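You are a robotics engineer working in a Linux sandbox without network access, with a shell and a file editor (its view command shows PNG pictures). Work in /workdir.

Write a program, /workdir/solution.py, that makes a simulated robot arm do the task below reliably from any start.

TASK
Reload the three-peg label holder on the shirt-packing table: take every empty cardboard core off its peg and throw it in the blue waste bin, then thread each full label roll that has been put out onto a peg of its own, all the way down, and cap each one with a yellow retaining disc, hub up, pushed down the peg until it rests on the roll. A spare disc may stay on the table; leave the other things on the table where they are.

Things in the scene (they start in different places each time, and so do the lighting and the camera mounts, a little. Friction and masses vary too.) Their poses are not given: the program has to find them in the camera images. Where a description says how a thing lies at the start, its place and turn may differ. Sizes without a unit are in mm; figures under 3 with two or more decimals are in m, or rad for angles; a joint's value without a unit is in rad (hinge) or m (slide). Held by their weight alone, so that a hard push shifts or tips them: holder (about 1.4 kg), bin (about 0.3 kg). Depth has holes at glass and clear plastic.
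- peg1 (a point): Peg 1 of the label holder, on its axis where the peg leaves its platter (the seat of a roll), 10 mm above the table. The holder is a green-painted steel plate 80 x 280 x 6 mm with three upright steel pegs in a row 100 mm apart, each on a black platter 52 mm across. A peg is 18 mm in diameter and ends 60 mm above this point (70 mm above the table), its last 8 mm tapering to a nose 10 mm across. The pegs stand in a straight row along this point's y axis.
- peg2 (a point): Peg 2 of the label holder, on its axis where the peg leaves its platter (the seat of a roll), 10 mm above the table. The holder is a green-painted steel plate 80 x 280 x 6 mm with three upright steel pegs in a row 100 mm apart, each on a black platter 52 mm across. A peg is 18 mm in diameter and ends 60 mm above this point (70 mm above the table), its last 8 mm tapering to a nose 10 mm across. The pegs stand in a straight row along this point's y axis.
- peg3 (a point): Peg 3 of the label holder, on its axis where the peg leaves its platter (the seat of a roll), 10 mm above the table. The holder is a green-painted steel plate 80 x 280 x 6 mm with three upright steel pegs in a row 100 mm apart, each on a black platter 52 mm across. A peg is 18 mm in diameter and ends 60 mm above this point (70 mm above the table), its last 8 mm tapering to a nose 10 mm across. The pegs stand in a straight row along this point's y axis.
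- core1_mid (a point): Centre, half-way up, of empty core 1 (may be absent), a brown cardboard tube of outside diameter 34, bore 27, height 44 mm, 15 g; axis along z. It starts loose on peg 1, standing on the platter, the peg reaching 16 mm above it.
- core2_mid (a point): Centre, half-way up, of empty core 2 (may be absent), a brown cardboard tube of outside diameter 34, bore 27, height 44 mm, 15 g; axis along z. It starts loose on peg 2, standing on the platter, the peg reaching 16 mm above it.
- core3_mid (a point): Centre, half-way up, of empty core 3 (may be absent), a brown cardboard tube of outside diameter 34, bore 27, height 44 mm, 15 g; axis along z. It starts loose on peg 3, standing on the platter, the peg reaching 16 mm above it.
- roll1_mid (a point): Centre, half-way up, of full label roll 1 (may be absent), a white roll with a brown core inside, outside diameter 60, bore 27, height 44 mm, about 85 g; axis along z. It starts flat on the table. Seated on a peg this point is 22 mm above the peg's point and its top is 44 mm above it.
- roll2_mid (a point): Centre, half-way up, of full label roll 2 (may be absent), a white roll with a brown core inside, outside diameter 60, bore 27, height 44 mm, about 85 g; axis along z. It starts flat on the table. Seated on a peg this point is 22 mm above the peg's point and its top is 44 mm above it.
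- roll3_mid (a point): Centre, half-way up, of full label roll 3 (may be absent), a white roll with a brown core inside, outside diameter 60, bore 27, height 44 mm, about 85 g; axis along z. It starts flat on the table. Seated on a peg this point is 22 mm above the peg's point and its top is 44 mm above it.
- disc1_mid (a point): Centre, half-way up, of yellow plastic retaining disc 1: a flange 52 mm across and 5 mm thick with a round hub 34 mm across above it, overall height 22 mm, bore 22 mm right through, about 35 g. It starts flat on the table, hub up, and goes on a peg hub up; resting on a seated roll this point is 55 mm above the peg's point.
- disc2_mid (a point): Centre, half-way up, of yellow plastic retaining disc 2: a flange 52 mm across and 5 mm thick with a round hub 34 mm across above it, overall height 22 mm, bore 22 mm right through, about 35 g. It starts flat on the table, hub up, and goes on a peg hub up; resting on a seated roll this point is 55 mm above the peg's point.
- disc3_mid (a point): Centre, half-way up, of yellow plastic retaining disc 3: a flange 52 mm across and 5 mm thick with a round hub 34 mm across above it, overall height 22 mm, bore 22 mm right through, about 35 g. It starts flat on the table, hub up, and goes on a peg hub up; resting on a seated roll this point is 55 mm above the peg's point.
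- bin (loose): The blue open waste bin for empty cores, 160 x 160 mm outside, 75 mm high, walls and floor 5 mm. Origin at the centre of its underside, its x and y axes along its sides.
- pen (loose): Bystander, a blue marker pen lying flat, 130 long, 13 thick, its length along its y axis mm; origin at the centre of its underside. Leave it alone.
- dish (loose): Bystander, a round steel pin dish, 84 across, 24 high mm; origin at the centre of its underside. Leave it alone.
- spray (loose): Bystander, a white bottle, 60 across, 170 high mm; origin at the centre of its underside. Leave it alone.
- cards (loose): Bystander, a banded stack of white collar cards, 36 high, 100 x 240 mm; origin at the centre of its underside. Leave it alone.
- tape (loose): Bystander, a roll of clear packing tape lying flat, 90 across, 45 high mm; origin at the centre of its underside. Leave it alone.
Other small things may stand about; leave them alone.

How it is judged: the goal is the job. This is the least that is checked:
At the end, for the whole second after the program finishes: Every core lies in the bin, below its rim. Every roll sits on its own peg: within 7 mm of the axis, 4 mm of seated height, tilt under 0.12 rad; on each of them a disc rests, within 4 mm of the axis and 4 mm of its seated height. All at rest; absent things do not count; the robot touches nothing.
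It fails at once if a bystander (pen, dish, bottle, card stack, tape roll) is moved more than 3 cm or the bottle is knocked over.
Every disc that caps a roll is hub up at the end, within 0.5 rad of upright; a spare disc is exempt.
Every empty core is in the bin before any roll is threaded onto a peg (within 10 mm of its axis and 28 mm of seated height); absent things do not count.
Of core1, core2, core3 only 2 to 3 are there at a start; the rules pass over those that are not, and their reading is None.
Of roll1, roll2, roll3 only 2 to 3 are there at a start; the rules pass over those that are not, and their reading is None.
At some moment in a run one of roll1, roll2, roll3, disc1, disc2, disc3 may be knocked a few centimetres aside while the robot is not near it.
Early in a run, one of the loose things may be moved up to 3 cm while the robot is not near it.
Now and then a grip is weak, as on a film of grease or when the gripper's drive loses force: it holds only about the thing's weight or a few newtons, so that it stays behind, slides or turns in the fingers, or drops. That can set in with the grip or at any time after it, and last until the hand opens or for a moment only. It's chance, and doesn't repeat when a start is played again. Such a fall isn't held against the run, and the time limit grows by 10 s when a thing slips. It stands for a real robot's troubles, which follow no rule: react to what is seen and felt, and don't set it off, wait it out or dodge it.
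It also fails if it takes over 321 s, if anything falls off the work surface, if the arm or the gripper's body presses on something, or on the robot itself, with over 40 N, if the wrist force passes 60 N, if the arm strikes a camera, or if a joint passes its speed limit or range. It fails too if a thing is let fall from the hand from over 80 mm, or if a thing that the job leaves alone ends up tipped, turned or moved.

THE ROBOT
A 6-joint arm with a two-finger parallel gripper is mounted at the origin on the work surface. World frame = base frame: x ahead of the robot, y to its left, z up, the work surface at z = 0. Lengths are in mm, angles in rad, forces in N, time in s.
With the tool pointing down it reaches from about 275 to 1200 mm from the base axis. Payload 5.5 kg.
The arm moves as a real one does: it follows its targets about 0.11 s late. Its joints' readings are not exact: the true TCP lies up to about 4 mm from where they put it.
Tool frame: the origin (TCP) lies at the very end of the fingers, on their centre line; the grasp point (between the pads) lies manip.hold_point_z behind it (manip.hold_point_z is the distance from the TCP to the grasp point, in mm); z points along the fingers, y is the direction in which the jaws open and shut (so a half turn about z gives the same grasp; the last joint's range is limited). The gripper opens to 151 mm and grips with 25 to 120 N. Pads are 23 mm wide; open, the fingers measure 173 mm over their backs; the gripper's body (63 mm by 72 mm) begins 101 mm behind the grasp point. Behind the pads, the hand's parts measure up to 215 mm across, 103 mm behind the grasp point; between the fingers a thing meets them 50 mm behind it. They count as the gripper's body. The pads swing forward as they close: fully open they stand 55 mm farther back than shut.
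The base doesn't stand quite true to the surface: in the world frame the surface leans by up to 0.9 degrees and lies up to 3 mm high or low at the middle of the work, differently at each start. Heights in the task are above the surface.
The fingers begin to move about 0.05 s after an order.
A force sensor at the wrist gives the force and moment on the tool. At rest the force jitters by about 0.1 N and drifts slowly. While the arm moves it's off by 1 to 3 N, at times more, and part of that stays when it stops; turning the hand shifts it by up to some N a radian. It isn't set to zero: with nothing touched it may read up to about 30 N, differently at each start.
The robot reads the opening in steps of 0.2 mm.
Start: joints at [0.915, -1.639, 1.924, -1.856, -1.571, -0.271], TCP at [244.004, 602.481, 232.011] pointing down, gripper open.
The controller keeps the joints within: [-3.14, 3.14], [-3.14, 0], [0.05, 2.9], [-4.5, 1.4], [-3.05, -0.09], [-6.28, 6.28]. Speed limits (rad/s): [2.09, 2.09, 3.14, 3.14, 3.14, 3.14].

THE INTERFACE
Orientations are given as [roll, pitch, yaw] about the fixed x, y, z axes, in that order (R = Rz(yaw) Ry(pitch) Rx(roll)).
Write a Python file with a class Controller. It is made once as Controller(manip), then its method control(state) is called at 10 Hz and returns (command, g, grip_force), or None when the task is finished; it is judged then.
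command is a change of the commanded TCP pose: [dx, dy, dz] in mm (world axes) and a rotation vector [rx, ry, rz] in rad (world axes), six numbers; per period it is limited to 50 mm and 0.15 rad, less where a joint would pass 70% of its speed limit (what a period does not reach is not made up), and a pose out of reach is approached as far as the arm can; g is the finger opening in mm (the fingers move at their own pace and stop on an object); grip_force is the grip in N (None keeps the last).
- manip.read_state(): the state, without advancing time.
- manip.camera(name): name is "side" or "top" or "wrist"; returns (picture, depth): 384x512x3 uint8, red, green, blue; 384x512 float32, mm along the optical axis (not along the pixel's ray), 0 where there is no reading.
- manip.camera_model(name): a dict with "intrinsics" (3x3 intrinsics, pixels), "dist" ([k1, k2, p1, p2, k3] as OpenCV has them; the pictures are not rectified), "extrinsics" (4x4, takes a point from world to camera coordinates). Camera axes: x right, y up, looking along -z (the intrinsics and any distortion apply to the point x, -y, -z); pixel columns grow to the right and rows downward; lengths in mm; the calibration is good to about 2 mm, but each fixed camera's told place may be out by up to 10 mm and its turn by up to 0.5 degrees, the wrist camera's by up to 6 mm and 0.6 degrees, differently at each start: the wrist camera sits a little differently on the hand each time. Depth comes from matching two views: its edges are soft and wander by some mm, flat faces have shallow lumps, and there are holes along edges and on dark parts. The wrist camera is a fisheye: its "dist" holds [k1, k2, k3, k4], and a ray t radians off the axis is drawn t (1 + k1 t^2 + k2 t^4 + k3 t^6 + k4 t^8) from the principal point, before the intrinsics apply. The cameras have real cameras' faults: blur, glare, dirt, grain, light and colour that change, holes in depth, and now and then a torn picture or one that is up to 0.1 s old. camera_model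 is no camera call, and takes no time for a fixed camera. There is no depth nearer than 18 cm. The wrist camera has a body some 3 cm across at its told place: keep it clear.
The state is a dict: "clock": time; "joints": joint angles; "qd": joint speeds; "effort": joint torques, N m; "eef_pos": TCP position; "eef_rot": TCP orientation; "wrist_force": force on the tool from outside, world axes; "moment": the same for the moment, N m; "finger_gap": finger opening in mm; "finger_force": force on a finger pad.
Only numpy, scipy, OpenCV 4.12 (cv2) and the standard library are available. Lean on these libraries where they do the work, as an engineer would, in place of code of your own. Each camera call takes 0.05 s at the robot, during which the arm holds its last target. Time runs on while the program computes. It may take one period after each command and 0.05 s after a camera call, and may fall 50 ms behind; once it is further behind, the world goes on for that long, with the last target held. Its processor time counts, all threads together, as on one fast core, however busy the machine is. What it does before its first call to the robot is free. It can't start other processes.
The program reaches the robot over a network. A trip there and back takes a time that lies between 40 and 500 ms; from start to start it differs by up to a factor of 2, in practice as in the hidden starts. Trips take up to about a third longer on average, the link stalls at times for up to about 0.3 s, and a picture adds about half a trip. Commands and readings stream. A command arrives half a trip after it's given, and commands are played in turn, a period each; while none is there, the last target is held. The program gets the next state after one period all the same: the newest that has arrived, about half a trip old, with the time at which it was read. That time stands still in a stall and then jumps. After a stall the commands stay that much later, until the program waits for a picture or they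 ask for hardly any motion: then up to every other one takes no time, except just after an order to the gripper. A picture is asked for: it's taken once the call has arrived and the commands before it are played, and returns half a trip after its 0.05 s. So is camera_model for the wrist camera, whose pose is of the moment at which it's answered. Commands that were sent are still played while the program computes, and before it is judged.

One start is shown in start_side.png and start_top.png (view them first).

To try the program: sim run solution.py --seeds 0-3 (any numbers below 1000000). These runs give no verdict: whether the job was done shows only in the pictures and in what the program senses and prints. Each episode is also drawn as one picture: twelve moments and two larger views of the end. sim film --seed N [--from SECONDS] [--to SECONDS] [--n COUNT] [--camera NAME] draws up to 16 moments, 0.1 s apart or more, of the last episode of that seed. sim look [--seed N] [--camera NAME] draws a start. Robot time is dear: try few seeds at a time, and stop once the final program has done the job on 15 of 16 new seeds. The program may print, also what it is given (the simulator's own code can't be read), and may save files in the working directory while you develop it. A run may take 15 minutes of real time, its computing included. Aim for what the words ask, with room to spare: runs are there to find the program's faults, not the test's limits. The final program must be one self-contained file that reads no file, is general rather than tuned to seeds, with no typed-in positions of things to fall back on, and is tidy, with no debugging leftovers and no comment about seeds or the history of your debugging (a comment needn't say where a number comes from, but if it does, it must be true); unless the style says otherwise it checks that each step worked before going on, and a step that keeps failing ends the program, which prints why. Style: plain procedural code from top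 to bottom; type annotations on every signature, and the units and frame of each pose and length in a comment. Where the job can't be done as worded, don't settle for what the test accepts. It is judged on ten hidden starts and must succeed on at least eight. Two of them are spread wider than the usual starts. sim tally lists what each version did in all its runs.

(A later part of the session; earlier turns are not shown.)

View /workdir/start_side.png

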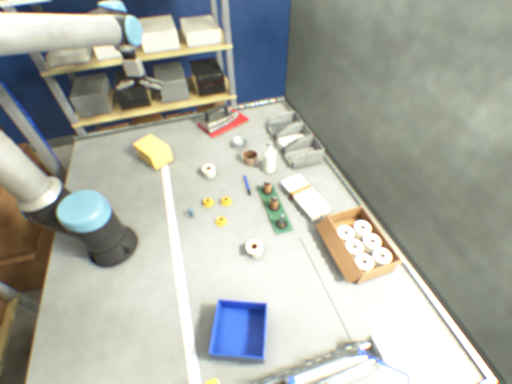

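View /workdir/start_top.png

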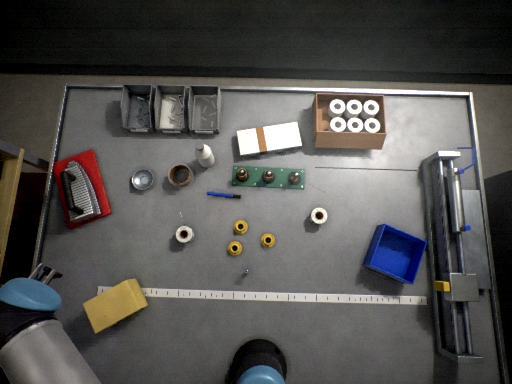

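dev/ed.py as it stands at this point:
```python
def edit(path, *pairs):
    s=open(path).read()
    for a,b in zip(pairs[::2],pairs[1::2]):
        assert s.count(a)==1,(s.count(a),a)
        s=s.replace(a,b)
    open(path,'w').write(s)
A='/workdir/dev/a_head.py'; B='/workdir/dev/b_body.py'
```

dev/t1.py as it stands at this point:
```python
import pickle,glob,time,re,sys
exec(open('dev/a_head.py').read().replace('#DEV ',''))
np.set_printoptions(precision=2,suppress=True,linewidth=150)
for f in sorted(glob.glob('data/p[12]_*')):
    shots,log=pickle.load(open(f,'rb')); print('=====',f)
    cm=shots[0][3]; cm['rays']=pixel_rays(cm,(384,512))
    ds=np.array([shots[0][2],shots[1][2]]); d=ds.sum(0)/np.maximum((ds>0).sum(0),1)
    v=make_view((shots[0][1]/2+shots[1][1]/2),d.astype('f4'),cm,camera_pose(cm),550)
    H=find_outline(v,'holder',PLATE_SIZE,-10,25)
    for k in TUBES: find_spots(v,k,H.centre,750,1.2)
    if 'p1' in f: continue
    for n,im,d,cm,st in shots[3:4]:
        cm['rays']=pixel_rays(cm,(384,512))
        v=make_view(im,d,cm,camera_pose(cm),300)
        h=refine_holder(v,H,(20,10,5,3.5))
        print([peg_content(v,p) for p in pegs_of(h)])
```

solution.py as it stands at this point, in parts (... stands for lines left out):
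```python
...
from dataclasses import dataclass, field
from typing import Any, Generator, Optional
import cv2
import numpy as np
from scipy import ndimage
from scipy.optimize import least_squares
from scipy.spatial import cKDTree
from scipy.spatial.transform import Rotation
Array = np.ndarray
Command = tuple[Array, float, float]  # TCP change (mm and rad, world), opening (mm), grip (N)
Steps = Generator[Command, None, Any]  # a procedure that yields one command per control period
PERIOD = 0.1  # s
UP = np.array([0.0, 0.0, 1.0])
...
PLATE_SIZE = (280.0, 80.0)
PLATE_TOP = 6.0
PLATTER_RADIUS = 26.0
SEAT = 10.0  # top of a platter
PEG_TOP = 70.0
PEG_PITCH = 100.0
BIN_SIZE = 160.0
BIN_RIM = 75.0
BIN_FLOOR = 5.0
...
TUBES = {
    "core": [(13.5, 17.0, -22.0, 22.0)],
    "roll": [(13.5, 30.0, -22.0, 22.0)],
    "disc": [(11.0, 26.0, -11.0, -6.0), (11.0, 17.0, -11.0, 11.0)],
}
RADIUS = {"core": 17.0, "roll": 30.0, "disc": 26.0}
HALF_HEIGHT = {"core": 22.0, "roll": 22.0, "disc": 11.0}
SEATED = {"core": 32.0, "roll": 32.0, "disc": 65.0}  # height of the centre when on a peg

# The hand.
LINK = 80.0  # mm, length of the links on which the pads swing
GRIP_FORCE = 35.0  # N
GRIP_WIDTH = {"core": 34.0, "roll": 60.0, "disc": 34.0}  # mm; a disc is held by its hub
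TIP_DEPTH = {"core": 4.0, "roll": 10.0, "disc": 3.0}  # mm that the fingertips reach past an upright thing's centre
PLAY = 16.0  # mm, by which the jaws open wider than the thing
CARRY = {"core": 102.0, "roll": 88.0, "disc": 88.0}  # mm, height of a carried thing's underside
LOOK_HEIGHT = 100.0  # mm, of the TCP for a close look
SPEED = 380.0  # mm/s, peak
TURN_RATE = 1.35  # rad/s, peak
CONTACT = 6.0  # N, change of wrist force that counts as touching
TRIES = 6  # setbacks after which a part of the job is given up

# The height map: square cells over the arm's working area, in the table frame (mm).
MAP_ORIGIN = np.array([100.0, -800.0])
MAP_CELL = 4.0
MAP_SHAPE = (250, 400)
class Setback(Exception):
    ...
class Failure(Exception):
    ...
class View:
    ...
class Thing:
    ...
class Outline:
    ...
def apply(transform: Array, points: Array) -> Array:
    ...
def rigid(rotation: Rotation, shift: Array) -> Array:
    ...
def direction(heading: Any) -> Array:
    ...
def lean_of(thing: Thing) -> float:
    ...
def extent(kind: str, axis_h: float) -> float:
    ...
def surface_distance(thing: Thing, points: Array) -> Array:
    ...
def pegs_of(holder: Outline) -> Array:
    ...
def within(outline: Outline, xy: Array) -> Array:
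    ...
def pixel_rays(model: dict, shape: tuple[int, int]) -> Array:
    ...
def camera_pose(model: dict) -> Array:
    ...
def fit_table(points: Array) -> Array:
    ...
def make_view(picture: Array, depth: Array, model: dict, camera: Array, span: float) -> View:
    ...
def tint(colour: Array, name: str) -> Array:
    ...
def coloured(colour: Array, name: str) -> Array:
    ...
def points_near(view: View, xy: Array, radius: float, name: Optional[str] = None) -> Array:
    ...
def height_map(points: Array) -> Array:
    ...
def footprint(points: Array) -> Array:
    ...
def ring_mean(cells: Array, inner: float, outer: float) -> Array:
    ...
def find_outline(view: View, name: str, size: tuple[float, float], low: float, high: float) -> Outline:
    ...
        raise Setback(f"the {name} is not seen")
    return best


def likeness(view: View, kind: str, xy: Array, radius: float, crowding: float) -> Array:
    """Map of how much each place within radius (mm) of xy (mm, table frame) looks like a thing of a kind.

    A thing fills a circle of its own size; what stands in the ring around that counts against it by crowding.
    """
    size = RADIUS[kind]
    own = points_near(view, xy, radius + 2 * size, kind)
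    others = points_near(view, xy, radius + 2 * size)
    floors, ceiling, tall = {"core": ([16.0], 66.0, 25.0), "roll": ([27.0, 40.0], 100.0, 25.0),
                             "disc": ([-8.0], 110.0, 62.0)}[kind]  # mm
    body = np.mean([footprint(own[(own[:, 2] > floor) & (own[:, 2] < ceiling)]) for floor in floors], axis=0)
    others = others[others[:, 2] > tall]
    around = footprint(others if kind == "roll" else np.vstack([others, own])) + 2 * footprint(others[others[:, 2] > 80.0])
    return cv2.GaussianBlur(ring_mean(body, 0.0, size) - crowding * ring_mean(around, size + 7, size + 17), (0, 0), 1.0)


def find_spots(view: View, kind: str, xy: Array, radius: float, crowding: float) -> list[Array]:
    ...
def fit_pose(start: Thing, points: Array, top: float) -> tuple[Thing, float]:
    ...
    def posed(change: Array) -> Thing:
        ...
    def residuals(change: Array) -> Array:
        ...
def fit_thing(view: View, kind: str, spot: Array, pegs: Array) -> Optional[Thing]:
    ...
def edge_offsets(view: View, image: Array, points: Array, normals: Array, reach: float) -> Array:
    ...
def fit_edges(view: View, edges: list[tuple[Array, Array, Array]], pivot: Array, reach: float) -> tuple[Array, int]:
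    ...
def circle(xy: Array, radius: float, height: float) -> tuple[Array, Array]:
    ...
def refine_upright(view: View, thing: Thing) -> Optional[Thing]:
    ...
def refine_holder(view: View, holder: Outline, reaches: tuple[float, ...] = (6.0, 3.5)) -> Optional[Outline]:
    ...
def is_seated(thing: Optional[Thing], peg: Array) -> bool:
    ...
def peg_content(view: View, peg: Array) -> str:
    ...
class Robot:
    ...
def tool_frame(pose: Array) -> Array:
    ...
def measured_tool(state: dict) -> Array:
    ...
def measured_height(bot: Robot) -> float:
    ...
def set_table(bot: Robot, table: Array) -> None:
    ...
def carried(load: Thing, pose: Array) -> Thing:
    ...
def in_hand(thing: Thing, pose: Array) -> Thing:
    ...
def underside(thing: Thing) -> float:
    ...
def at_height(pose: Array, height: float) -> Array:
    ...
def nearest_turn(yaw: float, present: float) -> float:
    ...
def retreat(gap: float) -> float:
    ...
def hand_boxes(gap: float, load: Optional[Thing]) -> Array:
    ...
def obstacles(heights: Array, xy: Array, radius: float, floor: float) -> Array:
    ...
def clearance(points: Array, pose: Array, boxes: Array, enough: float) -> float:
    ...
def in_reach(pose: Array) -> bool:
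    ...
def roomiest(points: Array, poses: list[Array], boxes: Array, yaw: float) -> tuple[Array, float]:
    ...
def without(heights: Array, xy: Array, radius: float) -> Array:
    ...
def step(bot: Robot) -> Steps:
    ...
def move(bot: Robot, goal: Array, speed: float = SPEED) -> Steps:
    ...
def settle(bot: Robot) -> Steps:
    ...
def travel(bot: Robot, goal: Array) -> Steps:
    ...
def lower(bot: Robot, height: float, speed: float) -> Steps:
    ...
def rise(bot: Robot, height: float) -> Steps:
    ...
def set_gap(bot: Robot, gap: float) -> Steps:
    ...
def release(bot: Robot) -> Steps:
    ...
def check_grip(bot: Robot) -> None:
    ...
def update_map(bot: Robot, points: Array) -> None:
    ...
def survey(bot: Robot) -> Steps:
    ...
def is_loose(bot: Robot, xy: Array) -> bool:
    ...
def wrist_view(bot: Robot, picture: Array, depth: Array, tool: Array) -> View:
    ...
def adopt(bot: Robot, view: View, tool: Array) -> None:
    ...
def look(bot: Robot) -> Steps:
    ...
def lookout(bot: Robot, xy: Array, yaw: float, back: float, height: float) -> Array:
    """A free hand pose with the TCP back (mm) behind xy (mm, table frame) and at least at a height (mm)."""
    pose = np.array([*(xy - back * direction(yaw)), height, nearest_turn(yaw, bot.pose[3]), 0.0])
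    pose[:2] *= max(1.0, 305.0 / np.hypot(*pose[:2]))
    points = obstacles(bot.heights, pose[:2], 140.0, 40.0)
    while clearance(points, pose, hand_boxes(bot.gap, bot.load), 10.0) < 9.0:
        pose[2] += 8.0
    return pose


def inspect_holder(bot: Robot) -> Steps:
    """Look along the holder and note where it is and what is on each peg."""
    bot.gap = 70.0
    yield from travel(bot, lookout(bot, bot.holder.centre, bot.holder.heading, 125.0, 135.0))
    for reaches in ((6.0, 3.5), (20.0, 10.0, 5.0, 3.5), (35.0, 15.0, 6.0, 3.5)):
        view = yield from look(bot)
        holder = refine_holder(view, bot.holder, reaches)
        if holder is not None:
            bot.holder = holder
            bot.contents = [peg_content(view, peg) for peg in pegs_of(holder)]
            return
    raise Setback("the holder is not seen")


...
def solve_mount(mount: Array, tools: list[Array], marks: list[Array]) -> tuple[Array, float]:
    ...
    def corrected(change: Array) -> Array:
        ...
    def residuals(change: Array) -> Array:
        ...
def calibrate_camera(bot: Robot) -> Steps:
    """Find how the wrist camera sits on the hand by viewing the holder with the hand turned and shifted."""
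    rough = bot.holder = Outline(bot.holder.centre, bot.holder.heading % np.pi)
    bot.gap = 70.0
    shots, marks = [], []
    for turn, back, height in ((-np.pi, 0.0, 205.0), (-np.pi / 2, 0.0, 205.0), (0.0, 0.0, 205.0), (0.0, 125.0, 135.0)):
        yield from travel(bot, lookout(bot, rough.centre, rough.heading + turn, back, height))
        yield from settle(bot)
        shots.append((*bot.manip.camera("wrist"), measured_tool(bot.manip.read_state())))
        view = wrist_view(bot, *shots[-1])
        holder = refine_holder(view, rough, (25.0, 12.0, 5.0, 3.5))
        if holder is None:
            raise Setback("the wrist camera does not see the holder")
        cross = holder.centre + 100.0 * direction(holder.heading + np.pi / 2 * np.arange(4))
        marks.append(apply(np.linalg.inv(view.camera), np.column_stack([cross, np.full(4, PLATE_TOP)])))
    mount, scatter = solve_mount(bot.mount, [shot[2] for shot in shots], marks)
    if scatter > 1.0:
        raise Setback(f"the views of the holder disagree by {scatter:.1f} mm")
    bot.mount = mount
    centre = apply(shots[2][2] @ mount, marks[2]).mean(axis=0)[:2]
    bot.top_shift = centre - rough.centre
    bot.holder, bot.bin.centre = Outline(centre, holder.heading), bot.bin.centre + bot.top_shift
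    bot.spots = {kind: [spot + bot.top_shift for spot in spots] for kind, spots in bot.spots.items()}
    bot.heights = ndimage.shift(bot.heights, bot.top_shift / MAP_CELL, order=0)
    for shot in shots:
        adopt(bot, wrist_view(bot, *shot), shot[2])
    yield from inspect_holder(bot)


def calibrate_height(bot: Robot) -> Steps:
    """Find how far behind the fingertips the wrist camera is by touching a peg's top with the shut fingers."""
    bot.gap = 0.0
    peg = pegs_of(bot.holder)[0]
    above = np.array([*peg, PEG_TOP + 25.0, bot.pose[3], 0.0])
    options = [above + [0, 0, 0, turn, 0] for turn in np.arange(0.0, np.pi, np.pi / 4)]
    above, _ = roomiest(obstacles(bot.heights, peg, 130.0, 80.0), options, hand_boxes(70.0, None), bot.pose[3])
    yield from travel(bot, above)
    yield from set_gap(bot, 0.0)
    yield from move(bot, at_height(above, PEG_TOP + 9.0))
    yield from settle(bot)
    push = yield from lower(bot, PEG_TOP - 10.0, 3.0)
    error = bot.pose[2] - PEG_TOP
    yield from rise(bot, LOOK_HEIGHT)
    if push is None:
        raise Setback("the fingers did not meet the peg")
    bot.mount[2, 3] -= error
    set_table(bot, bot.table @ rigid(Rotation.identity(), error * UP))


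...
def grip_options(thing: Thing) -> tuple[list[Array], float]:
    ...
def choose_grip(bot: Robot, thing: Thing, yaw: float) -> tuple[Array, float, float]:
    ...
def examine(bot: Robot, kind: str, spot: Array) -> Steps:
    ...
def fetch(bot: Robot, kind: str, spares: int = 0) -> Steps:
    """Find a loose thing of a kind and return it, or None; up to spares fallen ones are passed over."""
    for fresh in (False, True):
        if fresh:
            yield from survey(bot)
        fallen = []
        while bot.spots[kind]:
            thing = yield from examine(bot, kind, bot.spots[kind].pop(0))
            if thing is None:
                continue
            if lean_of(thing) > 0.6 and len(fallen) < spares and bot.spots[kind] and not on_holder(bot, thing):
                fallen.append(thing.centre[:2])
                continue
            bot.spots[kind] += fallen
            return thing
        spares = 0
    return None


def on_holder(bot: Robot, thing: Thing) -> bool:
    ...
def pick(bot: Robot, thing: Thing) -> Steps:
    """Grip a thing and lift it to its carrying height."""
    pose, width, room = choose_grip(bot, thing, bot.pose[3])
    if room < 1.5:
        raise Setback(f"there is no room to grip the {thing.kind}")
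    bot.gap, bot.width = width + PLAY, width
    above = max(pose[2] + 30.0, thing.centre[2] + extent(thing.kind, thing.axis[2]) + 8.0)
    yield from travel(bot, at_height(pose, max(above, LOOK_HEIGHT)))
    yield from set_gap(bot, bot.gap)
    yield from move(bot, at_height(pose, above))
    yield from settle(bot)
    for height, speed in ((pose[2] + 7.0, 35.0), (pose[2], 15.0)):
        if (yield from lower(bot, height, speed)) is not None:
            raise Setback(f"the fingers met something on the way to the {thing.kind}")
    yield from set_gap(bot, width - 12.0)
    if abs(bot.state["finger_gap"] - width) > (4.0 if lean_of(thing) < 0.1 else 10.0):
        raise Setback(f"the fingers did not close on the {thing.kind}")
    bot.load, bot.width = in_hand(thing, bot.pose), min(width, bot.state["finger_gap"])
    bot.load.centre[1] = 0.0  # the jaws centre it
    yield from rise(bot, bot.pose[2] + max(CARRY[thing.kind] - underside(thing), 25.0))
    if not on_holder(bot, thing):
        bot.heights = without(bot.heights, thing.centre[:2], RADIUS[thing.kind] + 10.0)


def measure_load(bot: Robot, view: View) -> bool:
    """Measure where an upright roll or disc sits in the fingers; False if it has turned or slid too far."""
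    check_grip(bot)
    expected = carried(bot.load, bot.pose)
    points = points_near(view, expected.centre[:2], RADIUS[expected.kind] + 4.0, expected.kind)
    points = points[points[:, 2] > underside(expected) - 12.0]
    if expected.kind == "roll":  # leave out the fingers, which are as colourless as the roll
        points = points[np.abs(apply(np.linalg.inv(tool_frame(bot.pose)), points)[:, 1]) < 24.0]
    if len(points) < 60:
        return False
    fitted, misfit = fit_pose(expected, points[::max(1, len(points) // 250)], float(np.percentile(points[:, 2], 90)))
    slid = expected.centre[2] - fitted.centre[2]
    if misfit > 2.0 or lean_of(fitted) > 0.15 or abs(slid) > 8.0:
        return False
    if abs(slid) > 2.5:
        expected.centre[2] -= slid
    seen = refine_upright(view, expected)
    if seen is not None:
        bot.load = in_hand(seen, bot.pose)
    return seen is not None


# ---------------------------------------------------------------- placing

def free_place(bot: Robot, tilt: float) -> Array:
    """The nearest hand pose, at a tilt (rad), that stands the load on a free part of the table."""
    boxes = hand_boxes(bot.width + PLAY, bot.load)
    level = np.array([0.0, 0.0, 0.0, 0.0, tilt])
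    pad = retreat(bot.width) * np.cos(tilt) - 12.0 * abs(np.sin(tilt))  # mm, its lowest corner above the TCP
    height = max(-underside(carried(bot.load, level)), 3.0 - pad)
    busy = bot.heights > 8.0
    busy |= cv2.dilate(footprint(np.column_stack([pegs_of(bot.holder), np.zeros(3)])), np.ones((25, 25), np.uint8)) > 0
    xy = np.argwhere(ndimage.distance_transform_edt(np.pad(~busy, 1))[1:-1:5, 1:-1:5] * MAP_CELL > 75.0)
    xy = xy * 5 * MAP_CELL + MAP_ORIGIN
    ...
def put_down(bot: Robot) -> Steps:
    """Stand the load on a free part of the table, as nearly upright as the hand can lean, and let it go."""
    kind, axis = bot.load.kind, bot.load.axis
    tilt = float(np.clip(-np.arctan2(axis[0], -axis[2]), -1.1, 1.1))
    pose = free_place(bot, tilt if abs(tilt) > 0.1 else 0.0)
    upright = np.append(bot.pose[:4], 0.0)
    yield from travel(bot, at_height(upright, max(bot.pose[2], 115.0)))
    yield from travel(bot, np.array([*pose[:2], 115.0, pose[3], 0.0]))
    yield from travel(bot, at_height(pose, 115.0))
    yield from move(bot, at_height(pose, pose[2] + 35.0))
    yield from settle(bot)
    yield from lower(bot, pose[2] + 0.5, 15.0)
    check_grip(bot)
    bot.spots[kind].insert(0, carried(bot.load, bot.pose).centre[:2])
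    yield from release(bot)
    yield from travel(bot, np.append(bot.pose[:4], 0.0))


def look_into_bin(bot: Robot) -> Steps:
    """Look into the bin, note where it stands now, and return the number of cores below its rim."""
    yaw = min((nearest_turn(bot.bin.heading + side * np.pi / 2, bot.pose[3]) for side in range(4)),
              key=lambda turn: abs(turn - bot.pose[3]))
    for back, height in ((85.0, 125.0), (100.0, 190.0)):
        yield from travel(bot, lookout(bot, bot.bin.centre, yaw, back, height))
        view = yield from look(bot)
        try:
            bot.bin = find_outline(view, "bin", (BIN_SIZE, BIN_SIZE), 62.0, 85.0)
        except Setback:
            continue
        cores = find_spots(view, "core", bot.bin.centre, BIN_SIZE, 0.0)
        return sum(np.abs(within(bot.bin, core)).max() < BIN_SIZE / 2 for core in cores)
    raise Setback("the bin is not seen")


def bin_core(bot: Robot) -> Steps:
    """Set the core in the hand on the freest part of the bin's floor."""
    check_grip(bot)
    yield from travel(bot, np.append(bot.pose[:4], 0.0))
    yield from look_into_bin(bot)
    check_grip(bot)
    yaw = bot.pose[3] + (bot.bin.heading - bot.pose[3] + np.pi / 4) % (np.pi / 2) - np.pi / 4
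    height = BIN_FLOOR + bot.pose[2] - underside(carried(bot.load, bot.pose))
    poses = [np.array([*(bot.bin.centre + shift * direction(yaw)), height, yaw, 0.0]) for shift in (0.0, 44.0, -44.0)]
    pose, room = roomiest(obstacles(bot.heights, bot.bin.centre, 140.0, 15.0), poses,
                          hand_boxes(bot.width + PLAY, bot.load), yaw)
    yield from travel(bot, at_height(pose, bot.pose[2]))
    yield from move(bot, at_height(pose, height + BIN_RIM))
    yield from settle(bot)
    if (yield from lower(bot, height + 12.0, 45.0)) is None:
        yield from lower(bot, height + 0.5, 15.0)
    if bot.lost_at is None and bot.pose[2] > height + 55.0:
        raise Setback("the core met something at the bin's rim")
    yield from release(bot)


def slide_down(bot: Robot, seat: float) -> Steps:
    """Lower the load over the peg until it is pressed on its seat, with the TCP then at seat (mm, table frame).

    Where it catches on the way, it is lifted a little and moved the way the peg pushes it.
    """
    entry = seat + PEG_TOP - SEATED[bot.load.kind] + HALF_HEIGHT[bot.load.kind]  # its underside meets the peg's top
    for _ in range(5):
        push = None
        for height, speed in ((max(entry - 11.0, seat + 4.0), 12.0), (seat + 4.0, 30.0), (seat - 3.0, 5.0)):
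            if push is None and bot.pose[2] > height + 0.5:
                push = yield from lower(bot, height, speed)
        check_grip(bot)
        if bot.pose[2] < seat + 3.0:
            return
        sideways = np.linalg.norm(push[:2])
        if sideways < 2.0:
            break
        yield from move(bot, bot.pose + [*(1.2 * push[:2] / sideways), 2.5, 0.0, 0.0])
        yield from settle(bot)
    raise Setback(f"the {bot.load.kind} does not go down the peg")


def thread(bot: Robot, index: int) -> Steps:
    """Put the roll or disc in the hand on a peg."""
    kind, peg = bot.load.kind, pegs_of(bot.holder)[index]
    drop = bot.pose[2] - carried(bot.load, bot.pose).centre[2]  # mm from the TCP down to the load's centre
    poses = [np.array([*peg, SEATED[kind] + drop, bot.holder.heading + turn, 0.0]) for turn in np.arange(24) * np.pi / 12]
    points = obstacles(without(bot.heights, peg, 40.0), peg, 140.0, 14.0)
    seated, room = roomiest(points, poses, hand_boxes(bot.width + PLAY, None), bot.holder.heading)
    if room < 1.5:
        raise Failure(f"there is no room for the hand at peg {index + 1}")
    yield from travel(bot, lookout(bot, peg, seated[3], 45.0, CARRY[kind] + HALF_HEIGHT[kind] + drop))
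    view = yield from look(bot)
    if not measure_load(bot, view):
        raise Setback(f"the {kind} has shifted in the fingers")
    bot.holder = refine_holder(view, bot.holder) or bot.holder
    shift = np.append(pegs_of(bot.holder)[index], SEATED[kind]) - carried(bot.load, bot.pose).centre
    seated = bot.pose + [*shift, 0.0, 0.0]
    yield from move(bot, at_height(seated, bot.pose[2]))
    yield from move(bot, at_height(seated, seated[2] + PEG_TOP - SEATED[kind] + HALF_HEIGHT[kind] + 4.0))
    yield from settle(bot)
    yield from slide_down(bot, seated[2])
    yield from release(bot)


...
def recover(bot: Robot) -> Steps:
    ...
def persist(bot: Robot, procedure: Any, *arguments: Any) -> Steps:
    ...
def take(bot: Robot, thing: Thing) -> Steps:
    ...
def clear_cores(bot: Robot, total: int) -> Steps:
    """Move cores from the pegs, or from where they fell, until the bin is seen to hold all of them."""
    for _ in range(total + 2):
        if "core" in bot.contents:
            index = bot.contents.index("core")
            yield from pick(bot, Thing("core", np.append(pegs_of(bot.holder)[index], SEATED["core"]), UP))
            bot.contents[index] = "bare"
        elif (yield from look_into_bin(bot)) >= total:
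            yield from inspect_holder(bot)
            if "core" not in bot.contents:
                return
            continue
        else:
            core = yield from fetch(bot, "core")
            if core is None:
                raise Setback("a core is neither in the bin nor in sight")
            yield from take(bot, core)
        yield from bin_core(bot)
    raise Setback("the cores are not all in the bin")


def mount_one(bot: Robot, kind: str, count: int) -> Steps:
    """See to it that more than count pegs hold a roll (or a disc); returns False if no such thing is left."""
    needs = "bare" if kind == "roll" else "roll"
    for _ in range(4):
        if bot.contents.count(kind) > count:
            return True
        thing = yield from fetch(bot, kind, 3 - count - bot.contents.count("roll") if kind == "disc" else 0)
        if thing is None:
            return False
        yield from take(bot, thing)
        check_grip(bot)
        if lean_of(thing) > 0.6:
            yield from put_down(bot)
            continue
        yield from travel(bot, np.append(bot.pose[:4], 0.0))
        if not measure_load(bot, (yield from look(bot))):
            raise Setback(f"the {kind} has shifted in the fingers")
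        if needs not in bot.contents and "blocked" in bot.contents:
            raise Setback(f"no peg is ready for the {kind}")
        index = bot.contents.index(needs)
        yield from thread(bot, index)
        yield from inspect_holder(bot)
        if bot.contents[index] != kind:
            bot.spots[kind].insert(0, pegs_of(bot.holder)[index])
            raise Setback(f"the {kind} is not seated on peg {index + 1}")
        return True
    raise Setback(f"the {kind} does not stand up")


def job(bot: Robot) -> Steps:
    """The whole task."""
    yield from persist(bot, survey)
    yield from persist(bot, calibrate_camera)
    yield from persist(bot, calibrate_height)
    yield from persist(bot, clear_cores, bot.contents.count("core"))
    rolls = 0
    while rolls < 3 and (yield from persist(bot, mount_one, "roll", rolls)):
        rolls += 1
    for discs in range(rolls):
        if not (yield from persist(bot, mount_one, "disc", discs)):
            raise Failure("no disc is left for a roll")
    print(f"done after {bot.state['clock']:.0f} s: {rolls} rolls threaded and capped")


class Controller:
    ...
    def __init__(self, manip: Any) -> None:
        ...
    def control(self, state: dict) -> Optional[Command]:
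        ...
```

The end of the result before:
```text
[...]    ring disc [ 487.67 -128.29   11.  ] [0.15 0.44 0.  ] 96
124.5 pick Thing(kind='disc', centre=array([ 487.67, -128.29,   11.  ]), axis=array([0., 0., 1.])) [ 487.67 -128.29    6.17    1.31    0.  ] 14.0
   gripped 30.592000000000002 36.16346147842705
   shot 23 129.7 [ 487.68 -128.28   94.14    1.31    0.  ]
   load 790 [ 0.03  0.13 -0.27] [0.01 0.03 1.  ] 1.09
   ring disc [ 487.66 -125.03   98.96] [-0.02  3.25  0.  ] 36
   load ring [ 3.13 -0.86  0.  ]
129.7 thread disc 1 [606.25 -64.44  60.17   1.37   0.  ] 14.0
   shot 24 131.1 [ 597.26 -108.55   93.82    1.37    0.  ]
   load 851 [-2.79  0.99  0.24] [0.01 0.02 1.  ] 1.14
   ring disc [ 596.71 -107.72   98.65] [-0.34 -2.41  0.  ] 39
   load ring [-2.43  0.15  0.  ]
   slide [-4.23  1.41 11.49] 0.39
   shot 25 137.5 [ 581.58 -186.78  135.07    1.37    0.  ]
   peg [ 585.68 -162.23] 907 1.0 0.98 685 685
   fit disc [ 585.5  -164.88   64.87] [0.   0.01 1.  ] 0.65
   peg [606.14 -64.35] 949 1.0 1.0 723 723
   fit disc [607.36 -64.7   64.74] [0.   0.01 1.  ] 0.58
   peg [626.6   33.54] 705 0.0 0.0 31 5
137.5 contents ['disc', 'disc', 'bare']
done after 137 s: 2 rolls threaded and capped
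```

```bash
cd /workdir; python3 - <<'E'
exec(open('dev/load.py').read())
S,L,H=load()
sheet([panel(S[i],(206,160,100,100),5,60,130) for i in (8,19,20,23)],4)
for st,p,h,g in L:
    if 13.5<st['clock']<16.5 or 72<st['clock']<75.5: print(round(st['clock'],2),round(p[2],2),round(h,2),st['wrist_force'],st['finger_gap'],round(st['finger_force'],1))
E
```

View /workdir/m.png

```text
13.57 95.0 99.66 [-4.67  0.1  -2.57] 0.0 0.0
13.65 90.85 96.25 [-5.01  0.01 -2.3 ] 0.0 0.0
13.77 83.15 94.58 [-5.26 -0.72 -1.1 ] 0.0 0.0
13.87 79.0 91.04 [-4.8  -0.76 -1.28] 0.0 0.0
13.97 79.0 84.73 [-5.02 -0.26 -1.65] 0.0 0.0
14.06 79.0 80.44 [-5.14 -0.31 -2.44] -0.0 0.0
14.16 79.0 79.09 [-4.62 -0.61 -1.59] 0.0 0.0
14.27 78.7 78.95 [-4.79 -0.23 -1.45] 0.0 0.0
14.36 78.4 78.97 [-4.98 -0.7  -1.32] 0.0 0.0
14.46 78.1 78.77 [-4.89 -0.75 -1.28] 0.0 0.0
14.57 77.8 78.45 [-4.83 -0.62 -1.41] 0.0 0.0
14.67 77.5 78.17 [-4.67 -0.31 -1.49] 0.0 0.0
14.76 77.2 77.83 [-4.76 -0.82 -1.2 ] 0.0 0.0
14.87 76.9 77.53 [-4.74 -0.63 -1.17] 0.0 0.0
14.97 76.6 77.23 [-4.9  -0.63 -1.37] -0.0 0.0
15.07 76.3 76.92 [-4.82 -0.89 -1.46] -0.0 0.0
15.17 76.0 76.63 [-4.82 -0.84 -1.43] -0.0 0.0
15.26 75.7 76.35 [-4.64 -0.9  -1.48] 0.0 0.0
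15.37 75.4 76.03 [-4.59 -0.89 -1.21] -0.0 0.0
15.46 75.1 75.77 [-5.09 -0.66 -1.39] 0.0 0.0
15.56 74.8 75.43 [-4.85 -0.92 -1.5 ] 0.0 0.0
15.66 74.5 75.17 [-4.84 -0.86 -1.43] 0.0 0.0
15.77 74.2 74.85 [-5.09 -0.82 -1.28] -0.0 0.0
15.86 73.9 74.7 [-7.15  0.52  4.85] 0.0 2.9
15.96 74.7 74.62 [-7.53  1.36  7.92] 0.0 4.6
15.98 78.65 74.59 [-7.73  1.34  8.73] 0.0 5.0
16.16 87.35 74.79 [-4.19 -0.68 -0.74] 0.0 0.3
16.26 96.05 75.91 [-4.91 -0.82 -2.13] 0.0 0.0
16.36 100.0 80.73 [-5.24 -0.44 -2.59] 0.0 0.0
16.46 97.65 84.1 [-5.02 -0.84 -1.82] 0.0 0.0
72.06 53.16 61.29 [-5.03 -0.88 -2.24] 57.838 37.1
72.16 50.16 58.31 [-5.   -0.11 -2.73] 57.838 37.1
72.25 47.16 55.58 [-5.15 -0.82 -2.31] 57.838 37.1
72.36 44.16 52.32 [-5.27 -0.76 -2.03] 57.838 37.1
72.46 41.16 49.29 [-4.84 -0.78 -2.42] 57.838 37.1
72.56 38.16 46.31 [-4.82 -0.37 -2.25] 57.838 37.1
72.66 35.16 43.34 [-4.24 -0.54 -2.31] 57.838 37.1
72.77 32.16 40.07 [-4.68 -1.03 -2.31] 57.838 37.1
72.86 29.16 37.34 [-5.07 -0.24 -2.16] 57.838 37.1
72.97 26.16 34.09 [-4.3  -1.23 -2.27] 57.838 37.1
73.07 23.16 31.03 [-4.6  -0.79 -2.18] 57.838 37.1
73.17 20.16 28.08 [-4.84 -0.48 -1.91] 57.838 37.1
73.27 20.16 25.1 [-4.69 -0.33 -2.58] 57.838 37.1
73.36 20.16 22.31 [-4.5  -0.32 -2.4 ] 57.838 37.1
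73.47 20.16 20.32 [-4.85 -0.24 -2.67] 57.838 37.1
73.56 19.66 20.08 [-4.73 -0.73 -2.54] 57.838 37.1
73.67 19.16 20.06 [-4.81 -0.57 -2.14] 57.838 37.1
73.75 18.66 19.94 [-4.7  -0.36 -2.13] 57.838 37.1
73.86 18.16 19.46 [-4.77 -0.7  -2.22] 57.838 37.1
73.96 17.66 18.96 [-5.07 -0.57 -2.22] 57.838 37.1
74.06 17.16 18.41 [-4.93 -0.61 -2.23] 57.838 37.1
74.16 16.66 17.93 [-5.36 -0.72 -1.98] 57.838 37.1
74.26 16.16 17.45 [-4.93 -0.25 -2.04] 57.838 37.1
74.37 15.66 16.9 [-5.04 -0.39 -2.4 ] 57.838 37.1
74.46 15.16 16.53 [-7.22  0.43  5.78] 57.838 37.6
74.55 16.53 16.47 [-8.58  1.83 12.15] 57.838 38.2
74.66 16.53 16.39 [-9.75  3.08 19.81] 57.838 38.9
74.76 16.53 16.56 [-3.02 -0.86  1.72] 57.838 37.3
74.8 16.53 16.57 [-5.21 -0.63 -1.43] 60.467 0.0
74.8 16.53 16.57 [-5.21 -0.63 -1.43] 60.467 0.0
75.07 16.53 16.51 [-4.88 -0.6  -1.48] 73.851 0.0
75.17 21.16 16.54 [-4.8  -0.56 -1.45] 73.851 0.0
75.25 33.08 16.51 [-4.93 -0.64 -1.42] 73.851 0.0
75.36 49.38 16.52 [-4.82 -0.6  -1.42] 73.851 0.0
75.47 67.15 16.88 [-5.13 -0.65 -2.35] 73.851 0.0
```

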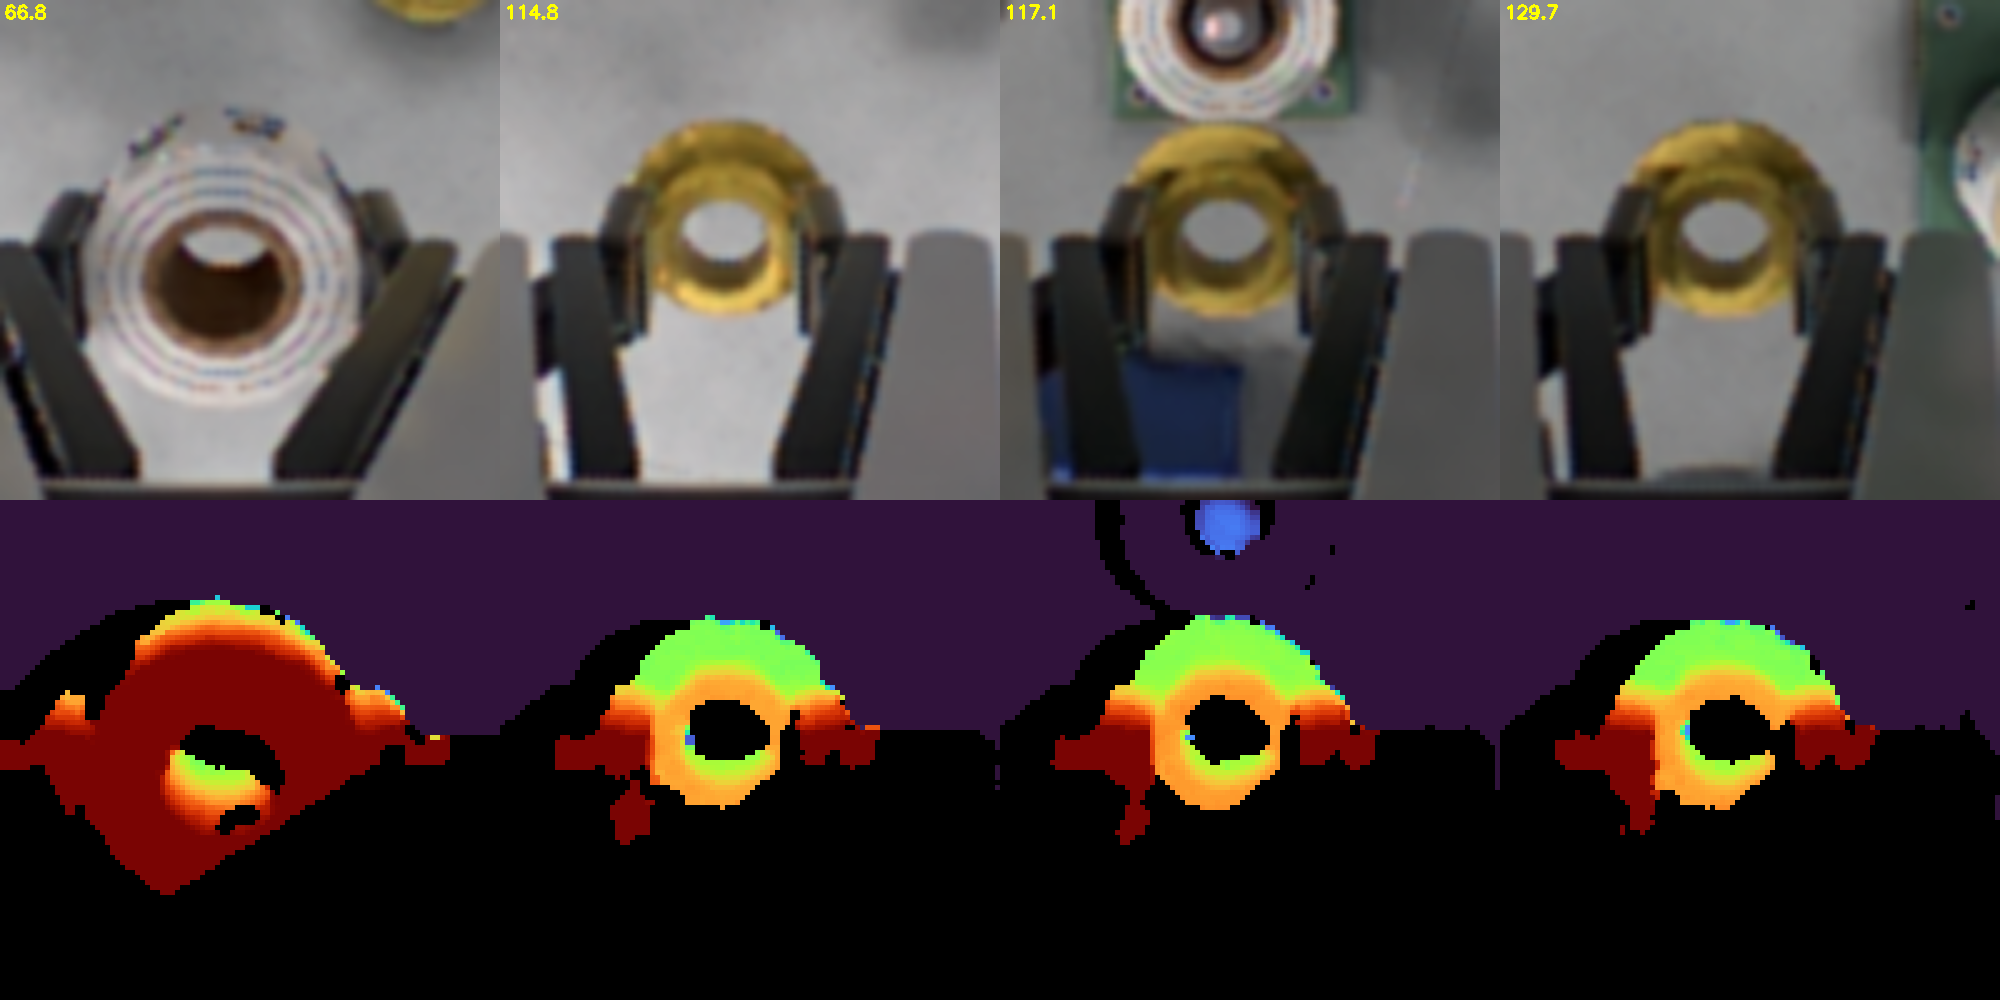

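```bash
cd /workdir/dev; python3 - <<'E'
from ed import *
edit(A,'''    around = footprint(others if kind == "roll" else np.vstack([others, own])) + 2 * footprint(others[others[:, 2] > 80.0])
    return cv2.GaussianBlur(ring_mean(body, 0.0, size) - crowding * ring_mean(around, size + 7, size + 17), (0, 0), 1.0)
''','''    around = ring_mean(footprint(others if kind == "roll" else np.vstack([others, own])), size + 7, size + 17)
    above = ring_mean(footprint(others[others[:, 2] > 66.0]), 0.0, size + 17)
    return cv2.GaussianBlur(ring_mean(body, 0.0, size) - crowding * (around + 2.0 * above), (0, 0), 1.0)
''','''A thing fills a circle of its own size; what stands in the ring around that counts against it by crowding.''',
'''A thing fills a circle of its own size; what stands around that, or towers above, counts against it by crowding.''',
'GRIP_FORCE = 35.0  # N','GRIP_FORCE = 25.0  # N',
'CONTACT = 6.0','CREEP = 6.5  # mm/s, where the hand or its load might meet something\nCONTACT = 6.0')
s=open(B).read(); a=s.index('def measure_load'); b=s.index('# ---------------------------------------------------------------- placing')
s=s[:a]+'''def measure_load(bot: Robot, view: View) -> bool:
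    """Measure how the load sits in the fingers; False unless it is upright and has hardly slid."""
    check_grip(bot)
    expected = carried(bot.load, bot.pose)
    points = points_near(view, expected.centre[:2], RADIUS[expected.kind] + 10.0, expected.kind)
    points = points[points[:, 2] > underside(expected) - 8.0]
    if expected.kind == "roll":  # leave out the fingers, which are as colourless as the roll
        points = points[np.abs(apply(np.linalg.inv(tool_frame(bot.pose)), points)[:, 1]) < 24.0]
    if len(points) < 60:
        return False
    top, points = float(np.percentile(points[:, 2], 92)), points[::max(1, len(points) // 250)]
    fits = []
    for turn in (0.0, 0.7, -0.7, 1.4, -1.4):  # rad, about the jaws' line
        axis = Rotation.from_rotvec(turn * tool_frame(bot.pose)[:3, 1]).apply(expected.axis)
        start = Thing(expected.kind, np.append(expected.centre[:2], top - extent(expected.kind, axis[2])), axis)
        fits.append(fit_pose(start, points, top))
        if fits[-1][1] < 1.4:
            break
    fitted, misfit = min(fits, key=lambda fit: fit[1])
    #DEV print('   load', len(points), in_hand(fitted,bot.pose).centre-bot.load.centre, fitted.axis, round(misfit,2))
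    if misfit > 2.0:
        return False
    upright, shift = lean_of(fitted) < 0.1, np.linalg.norm(fitted.centre - expected.centre)
    if shift > 1.5 or not upright or lean_of(expected) > 0.1:
        bot.load = in_hand(Thing(fitted.kind, fitted.centre, UP if upright else fitted.axis), bot.pose)
    return upright and shift < 7.0


'''+s[b:]
a=s.index('def slide_down'); b=s.index('def thread')
s=s[:a]+'''def peg_travel(kind: str) -> float:
    """How far (mm) a thing moves down a peg from meeting its top to being seated."""
    return PEG_TOP - SEATED[kind] + HALF_HEIGHT[kind]


def slide_down(bot: Robot, seat: float) -> Steps:
    """Lower the load over the peg until it is pressed on its seat, with the TCP then at seat (mm, table frame).

    Where it catches on the way, it is lifted a little and moved the way the peg pushes it.
    """
    past_nose = max(seat + peg_travel(bot.load.kind) - 11.0, seat + 3.0)
    for _ in range(4):
        push = None
        for height, speed in ((past_nose, CREEP), (seat + 3.0, 25.0), (seat - 3.0, CREEP / 2)):
            if push is None and bot.pose[2] > height + 0.5:
                push = yield from lower(bot, height, speed)
        check_grip(bot)
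        #DEV print('   slide', push, round(bot.pose[2]-seat,2))
        if bot.pose[2] < seat + 2.5:
            return
        yield from move(bot, bot.pose + [*(1.2 * push[:2] / max(np.linalg.norm(push[:2]), 3.0)), 2.5, 0.0, 0.0])
        for _ in range(6):
            yield from step(bot)
    raise Setback(f"the {bot.load.kind} does not go down the peg")


'''+s[b:]
open(B,'w').write(s)
edit(B,'seated[2] + PEG_TOP - SEATED[kind] + HALF_HEIGHT[kind] + 4.0','seated[2] + peg_travel(kind) + 3.0',
'''    above = max(pose[2] + 30.0, thing.centre[2] + extent(thing.kind, thing.axis[2]) + 8.0)
    yield from travel(bot, at_height(pose, max(above, LOOK_HEIGHT)))
    yield from set_gap(bot, bot.gap)
    yield from move(bot, at_height(pose, above))
    yield from settle(bot)
    for height, speed in ((pose[2] + 7.0, 35.0), (pose[2], 15.0)):
''','''    top = thing.centre[2] + extent(thing.kind, thing.axis[2])
    level = top - retreat(bot.gap) + 12.0 * abs(np.sin(pose[4]))  # of the TCP when the fingertips pass the top
    yield from travel(bot, at_height(pose, max(level + 25.0, LOOK_HEIGHT)))
    yield from set_gap(bot, bot.gap)
    yield from move(bot, at_height(pose, level + 3.0))
    yield from settle(bot)
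    for height, speed in ((max(level - 3.0, pose[2]), CREEP), (pose[2], 25.0 if lean_of(thing) < 0.1 and room > 5.0 else CREEP)):
''',
'''    if abs(bot.state["finger_gap"] - width) > (4.0 if lean_of(thing) < 0.1 else 10.0):''',
'''    if not -6.0 < bot.state["finger_gap"] - width < (3.0 if lean_of(thing) < 0.1 else 12.0):''',
'hand_boxes(bot.gap, bot.load), 10.0) < 9.0:','hand_boxes(max(bot.gap, bot.width), bot.load), 15.0) < 14.0:',
'''    bot.gap = 70.0
    yield from travel(bot, lookout(bot, bot.holder.centre, bot.holder.heading, 125.0, 135.0))''',
'''    if bot.load is None:
        bot.gap = 70.0
    yield from travel(bot, lookout(bot, bot.holder.centre, bot.holder.heading, 140.0, 135.0))''',
'(0.0, 125.0, 135.0)','(0.0, 140.0, 135.0)','PEG_TOP + 9.0','PEG_TOP + 10.0',
'''        fallen = []
''','''        fallen = []
        bot.spots[kind] = [spot for spot in bot.spots[kind] if is_loose(bot, spot)]
''',
'''    yield from move(bot, at_height(pose, pose[2] + 35.0))
    yield from settle(bot)
    yield from lower(bot, pose[2] + 0.5, 15.0)
''','''    yield from move(bot, at_height(pose, pose[2] + 24.0))
    yield from settle(bot)
    yield from lower(bot, pose[2] + 0.5, CREEP)
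''',
'''    yield from travel(bot, np.append(bot.pose[:4], 0.0))
    yield from look_into_bin(bot)
    check_grip(bot)
''','''    yield from travel(bot, np.append(bot.pose[:4], 0.0))
    known = measure_load(bot, (yield from look_into_bin(bot)))
''',
'''    """Look into the bin, note where it stands now, and return the number of cores below its rim."""''','''    """Look into the bin, note where it stands now, and return the view."""''',
'''        cores = find_spots(view, "core", bot.bin.centre, BIN_SIZE, 0.0)
        #DEV print('   bin', bot.bin)
        return sum(np.abs(within(bot.bin, core)).max() < BIN_SIZE / 2 for core in cores)
    raise Setback("the bin is not seen")
''','''        #DEV print('   bin', bot.bin)
        return view
    raise Setback("the bin is not seen")


def cores_in_bin(view: View, outline: Outline) -> int:
    """The number of cores seen below the rim of the bin."""
    cores = find_spots(view, "core", outline.centre, BIN_SIZE, 0.0)
    return sum(np.abs(within(outline, core)).max() < BIN_SIZE / 2 for core in cores)
''',
'''        elif (yield from look_into_bin(bot)) >= total:''','''        elif cores_in_bin((yield from look_into_bin(bot)), bot.bin) >= total:''',
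'''    if (yield from lower(bot, height + 12.0, 45.0)) is None:
        yield from lower(bot, height + 0.5, 15.0)
''','''    if (yield from lower(bot, height + (50.0 if room < 1.5 else 6.0 if known else 26.0), 40.0)) is None:
        yield from lower(bot, height + 0.5, CREEP)
''',
'''        if needs not in bot.contents and "blocked" in bot.contents:
''','''        if on_holder(bot, thing):
            yield from inspect_holder(bot)
        if needs not in bot.contents:
''',
'''    rolls = 0
    while''','''    put_out, rolls = max(len(bot.spots["roll"]), 2), 0
    while''',
'''    print(f"done''','''    if rolls < min(put_out, 3):
        raise Failure(f"only {rolls} of {put_out} rolls were found again and threaded")
    print(f"done''')
E
cd ..; python3 dev/build.py; python3 dev/t1.py | grep  -E 'spot (roll|disc)|=='; python3 - <<'E'
exec(open('dev/load.py').read())
S,L,H=load()
for s in S:
    if s[0]=='top':
        v=view_of(s); 
        for k in TUBES: print(k); find_spots(v,k,np.array([600,-60]),750,1.2)
E
sim run dev/devsol.py --seeds 2,3,5,6 2>&1 | tail -40
```

```text
===== data/p1_1799215784.pkl
   spot roll [520. 408.] 0.64
   spot roll [412. -44.] 0.61
   spot roll [508. 300.] 0.58
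   spot disc [ 384. -168.] 0.88
   spot disc [384. 332.] 0.83
   spot disc [412. 172.] 0.81
===== data/p2_1799215985349676448.pkl
   spot roll [392. 240.] 0.61
   spot roll [544. 292.] 0.58
   spot roll [ 524. -180.] 0.55
   spot disc [476. 184.] 0.9
   spot disc [464.  24.] 0.9
   spot disc [492. 388.] 0.88
===== data/p2_1799215985846036754.pkl
   spot roll [416. -16.] 0.54
   spot roll [428. 176.] 0.49
   spot disc [ 484. -124.] 0.91
   spot disc [508. 220.] 0.91
   spot disc [364. 316.] 0.91
===== data/p2_1799215986350976067.pkl
   spot roll [468.  60.] 0.64
   spot roll [ 460. -160.] 0.57
   spot roll [428. -40.] 0.56
   spot disc [560. 344.] 0.91
   spot disc [424. 328.] 0.9
   spot disc [496. 492.] 0.89
   spot disc [ 588. -240.] 0.35
===== data/p2_1799215992943571045.pkl
   spot roll [500. 292.] 0.64
   spot roll [ 404. -140.] 0.62
   spot roll [548. 196.] 0.61
   spot disc [576. 328.] 0.92
   spot disc [692.  88.] 0.92
   spot disc [ 372. -240.] 0.91
===== data/p2_1799216039297841537.pkl
   spot roll [ 412. -148.] 0.66
   spot roll [360. 336.] 0.65
   spot disc [412. 108.] 0.91
   spot disc [528. 188.] 0.91
   spot disc [508. 340.] 0.91
core
   spot core [600. -56.] 0.75
   spot core [620.  40.] 0.74
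   spot core [ 580. -156.] 0.74
roll
   spot roll [428. 176.] 0.6
   spot roll [416. -16.] 0.56
disc
   spot disc [508. 220.] 0.91
   spot disc [ 484. -124.] 0.91
   spot disc [364. 316.] 0.91
core
   spot core [ 452. -384.] 0.53
   spot core [ 464. -344.] 0.47
roll
   spot roll [608. -64.] 0.86
   spot roll [ 584. -164.] 0.82
disc
   spot disc [516. 216.] 0.92
   spot disc [ 488. -128.] 0.91
   spot disc [368. 312.] 0.9
seed 2: ran (164.93 s, 0.85 s of it while the program computed)
  peaks (forces smoothed over 0.04 s; joint_speed as a share of its limit): {'wrist_N': 20.94, 'joint_speed': 0.41}
  printed:
    done after 163 s: 3 rolls threaded and capped
    /workdir/data/r_9427424700
seed 3: ran (241.53 s, 1.26 s of it while the program computed)
  peaks (forces smoothed over 0.04 s; joint_speed as a share of its limit): {'wrist_N': 18.85, 'joint_speed': 0.7}
  printed:
    70 s: a core is neither in the bin nor in sight
    83 s: a core is neither in the bin nor in sight
    98 s: a core is neither in the bin nor in sight
    110 s: a core is neither in the bin nor in sight
    147 s: the roll slipped out of the fingers
    done after 240 s: 3 rolls threaded and capped
    /workdir/data/r_9969621709
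seed 5: ran (210.68 s, 1.22 s of it while the program computed)
  peaks (forces smoothed over 0.04 s; joint_speed as a share of its limit): {'wrist_N': 25.02, 'joint_speed': 0.41}
  printed:
    132 s: the disc has shifted in the fingers
    149 s: the disc has shifted in the fingers
    168 s: the disc has shifted in the fingers
    184 s: the disc has shifted in the fingers
    done after 209 s: 2 rolls threaded and capped
    /workdir/data/r_9679121053
seed 6: ran (239.42 s, 1.43 s of it while the program computed)
  peaks (forces smoothed over 0.04 s; joint_speed as a share of its limit): {'wrist_N': 29.05, 'joint_speed': 0.41}
  printed:
    150 s: the disc has shifted in the fingers
    183 s: the disc does not go down the peg
    202 s: the disc has shifted in the fingers
    220 s: the disc slipped out of the fingers
    done after 238 s: 3 rolls threaded and capped
    /workdir/data/r_9936599308
seed 2 drawn, picture: /workdir/pics/film_13_2.png
seed 3 drawn, picture: /workdir/pics/film_13_3.png
seed 5 drawn, picture: /workdir/pics/film_13_5.png
seed 6 drawn, picture: /workdir/pics/film_13_6.png
4 run
```

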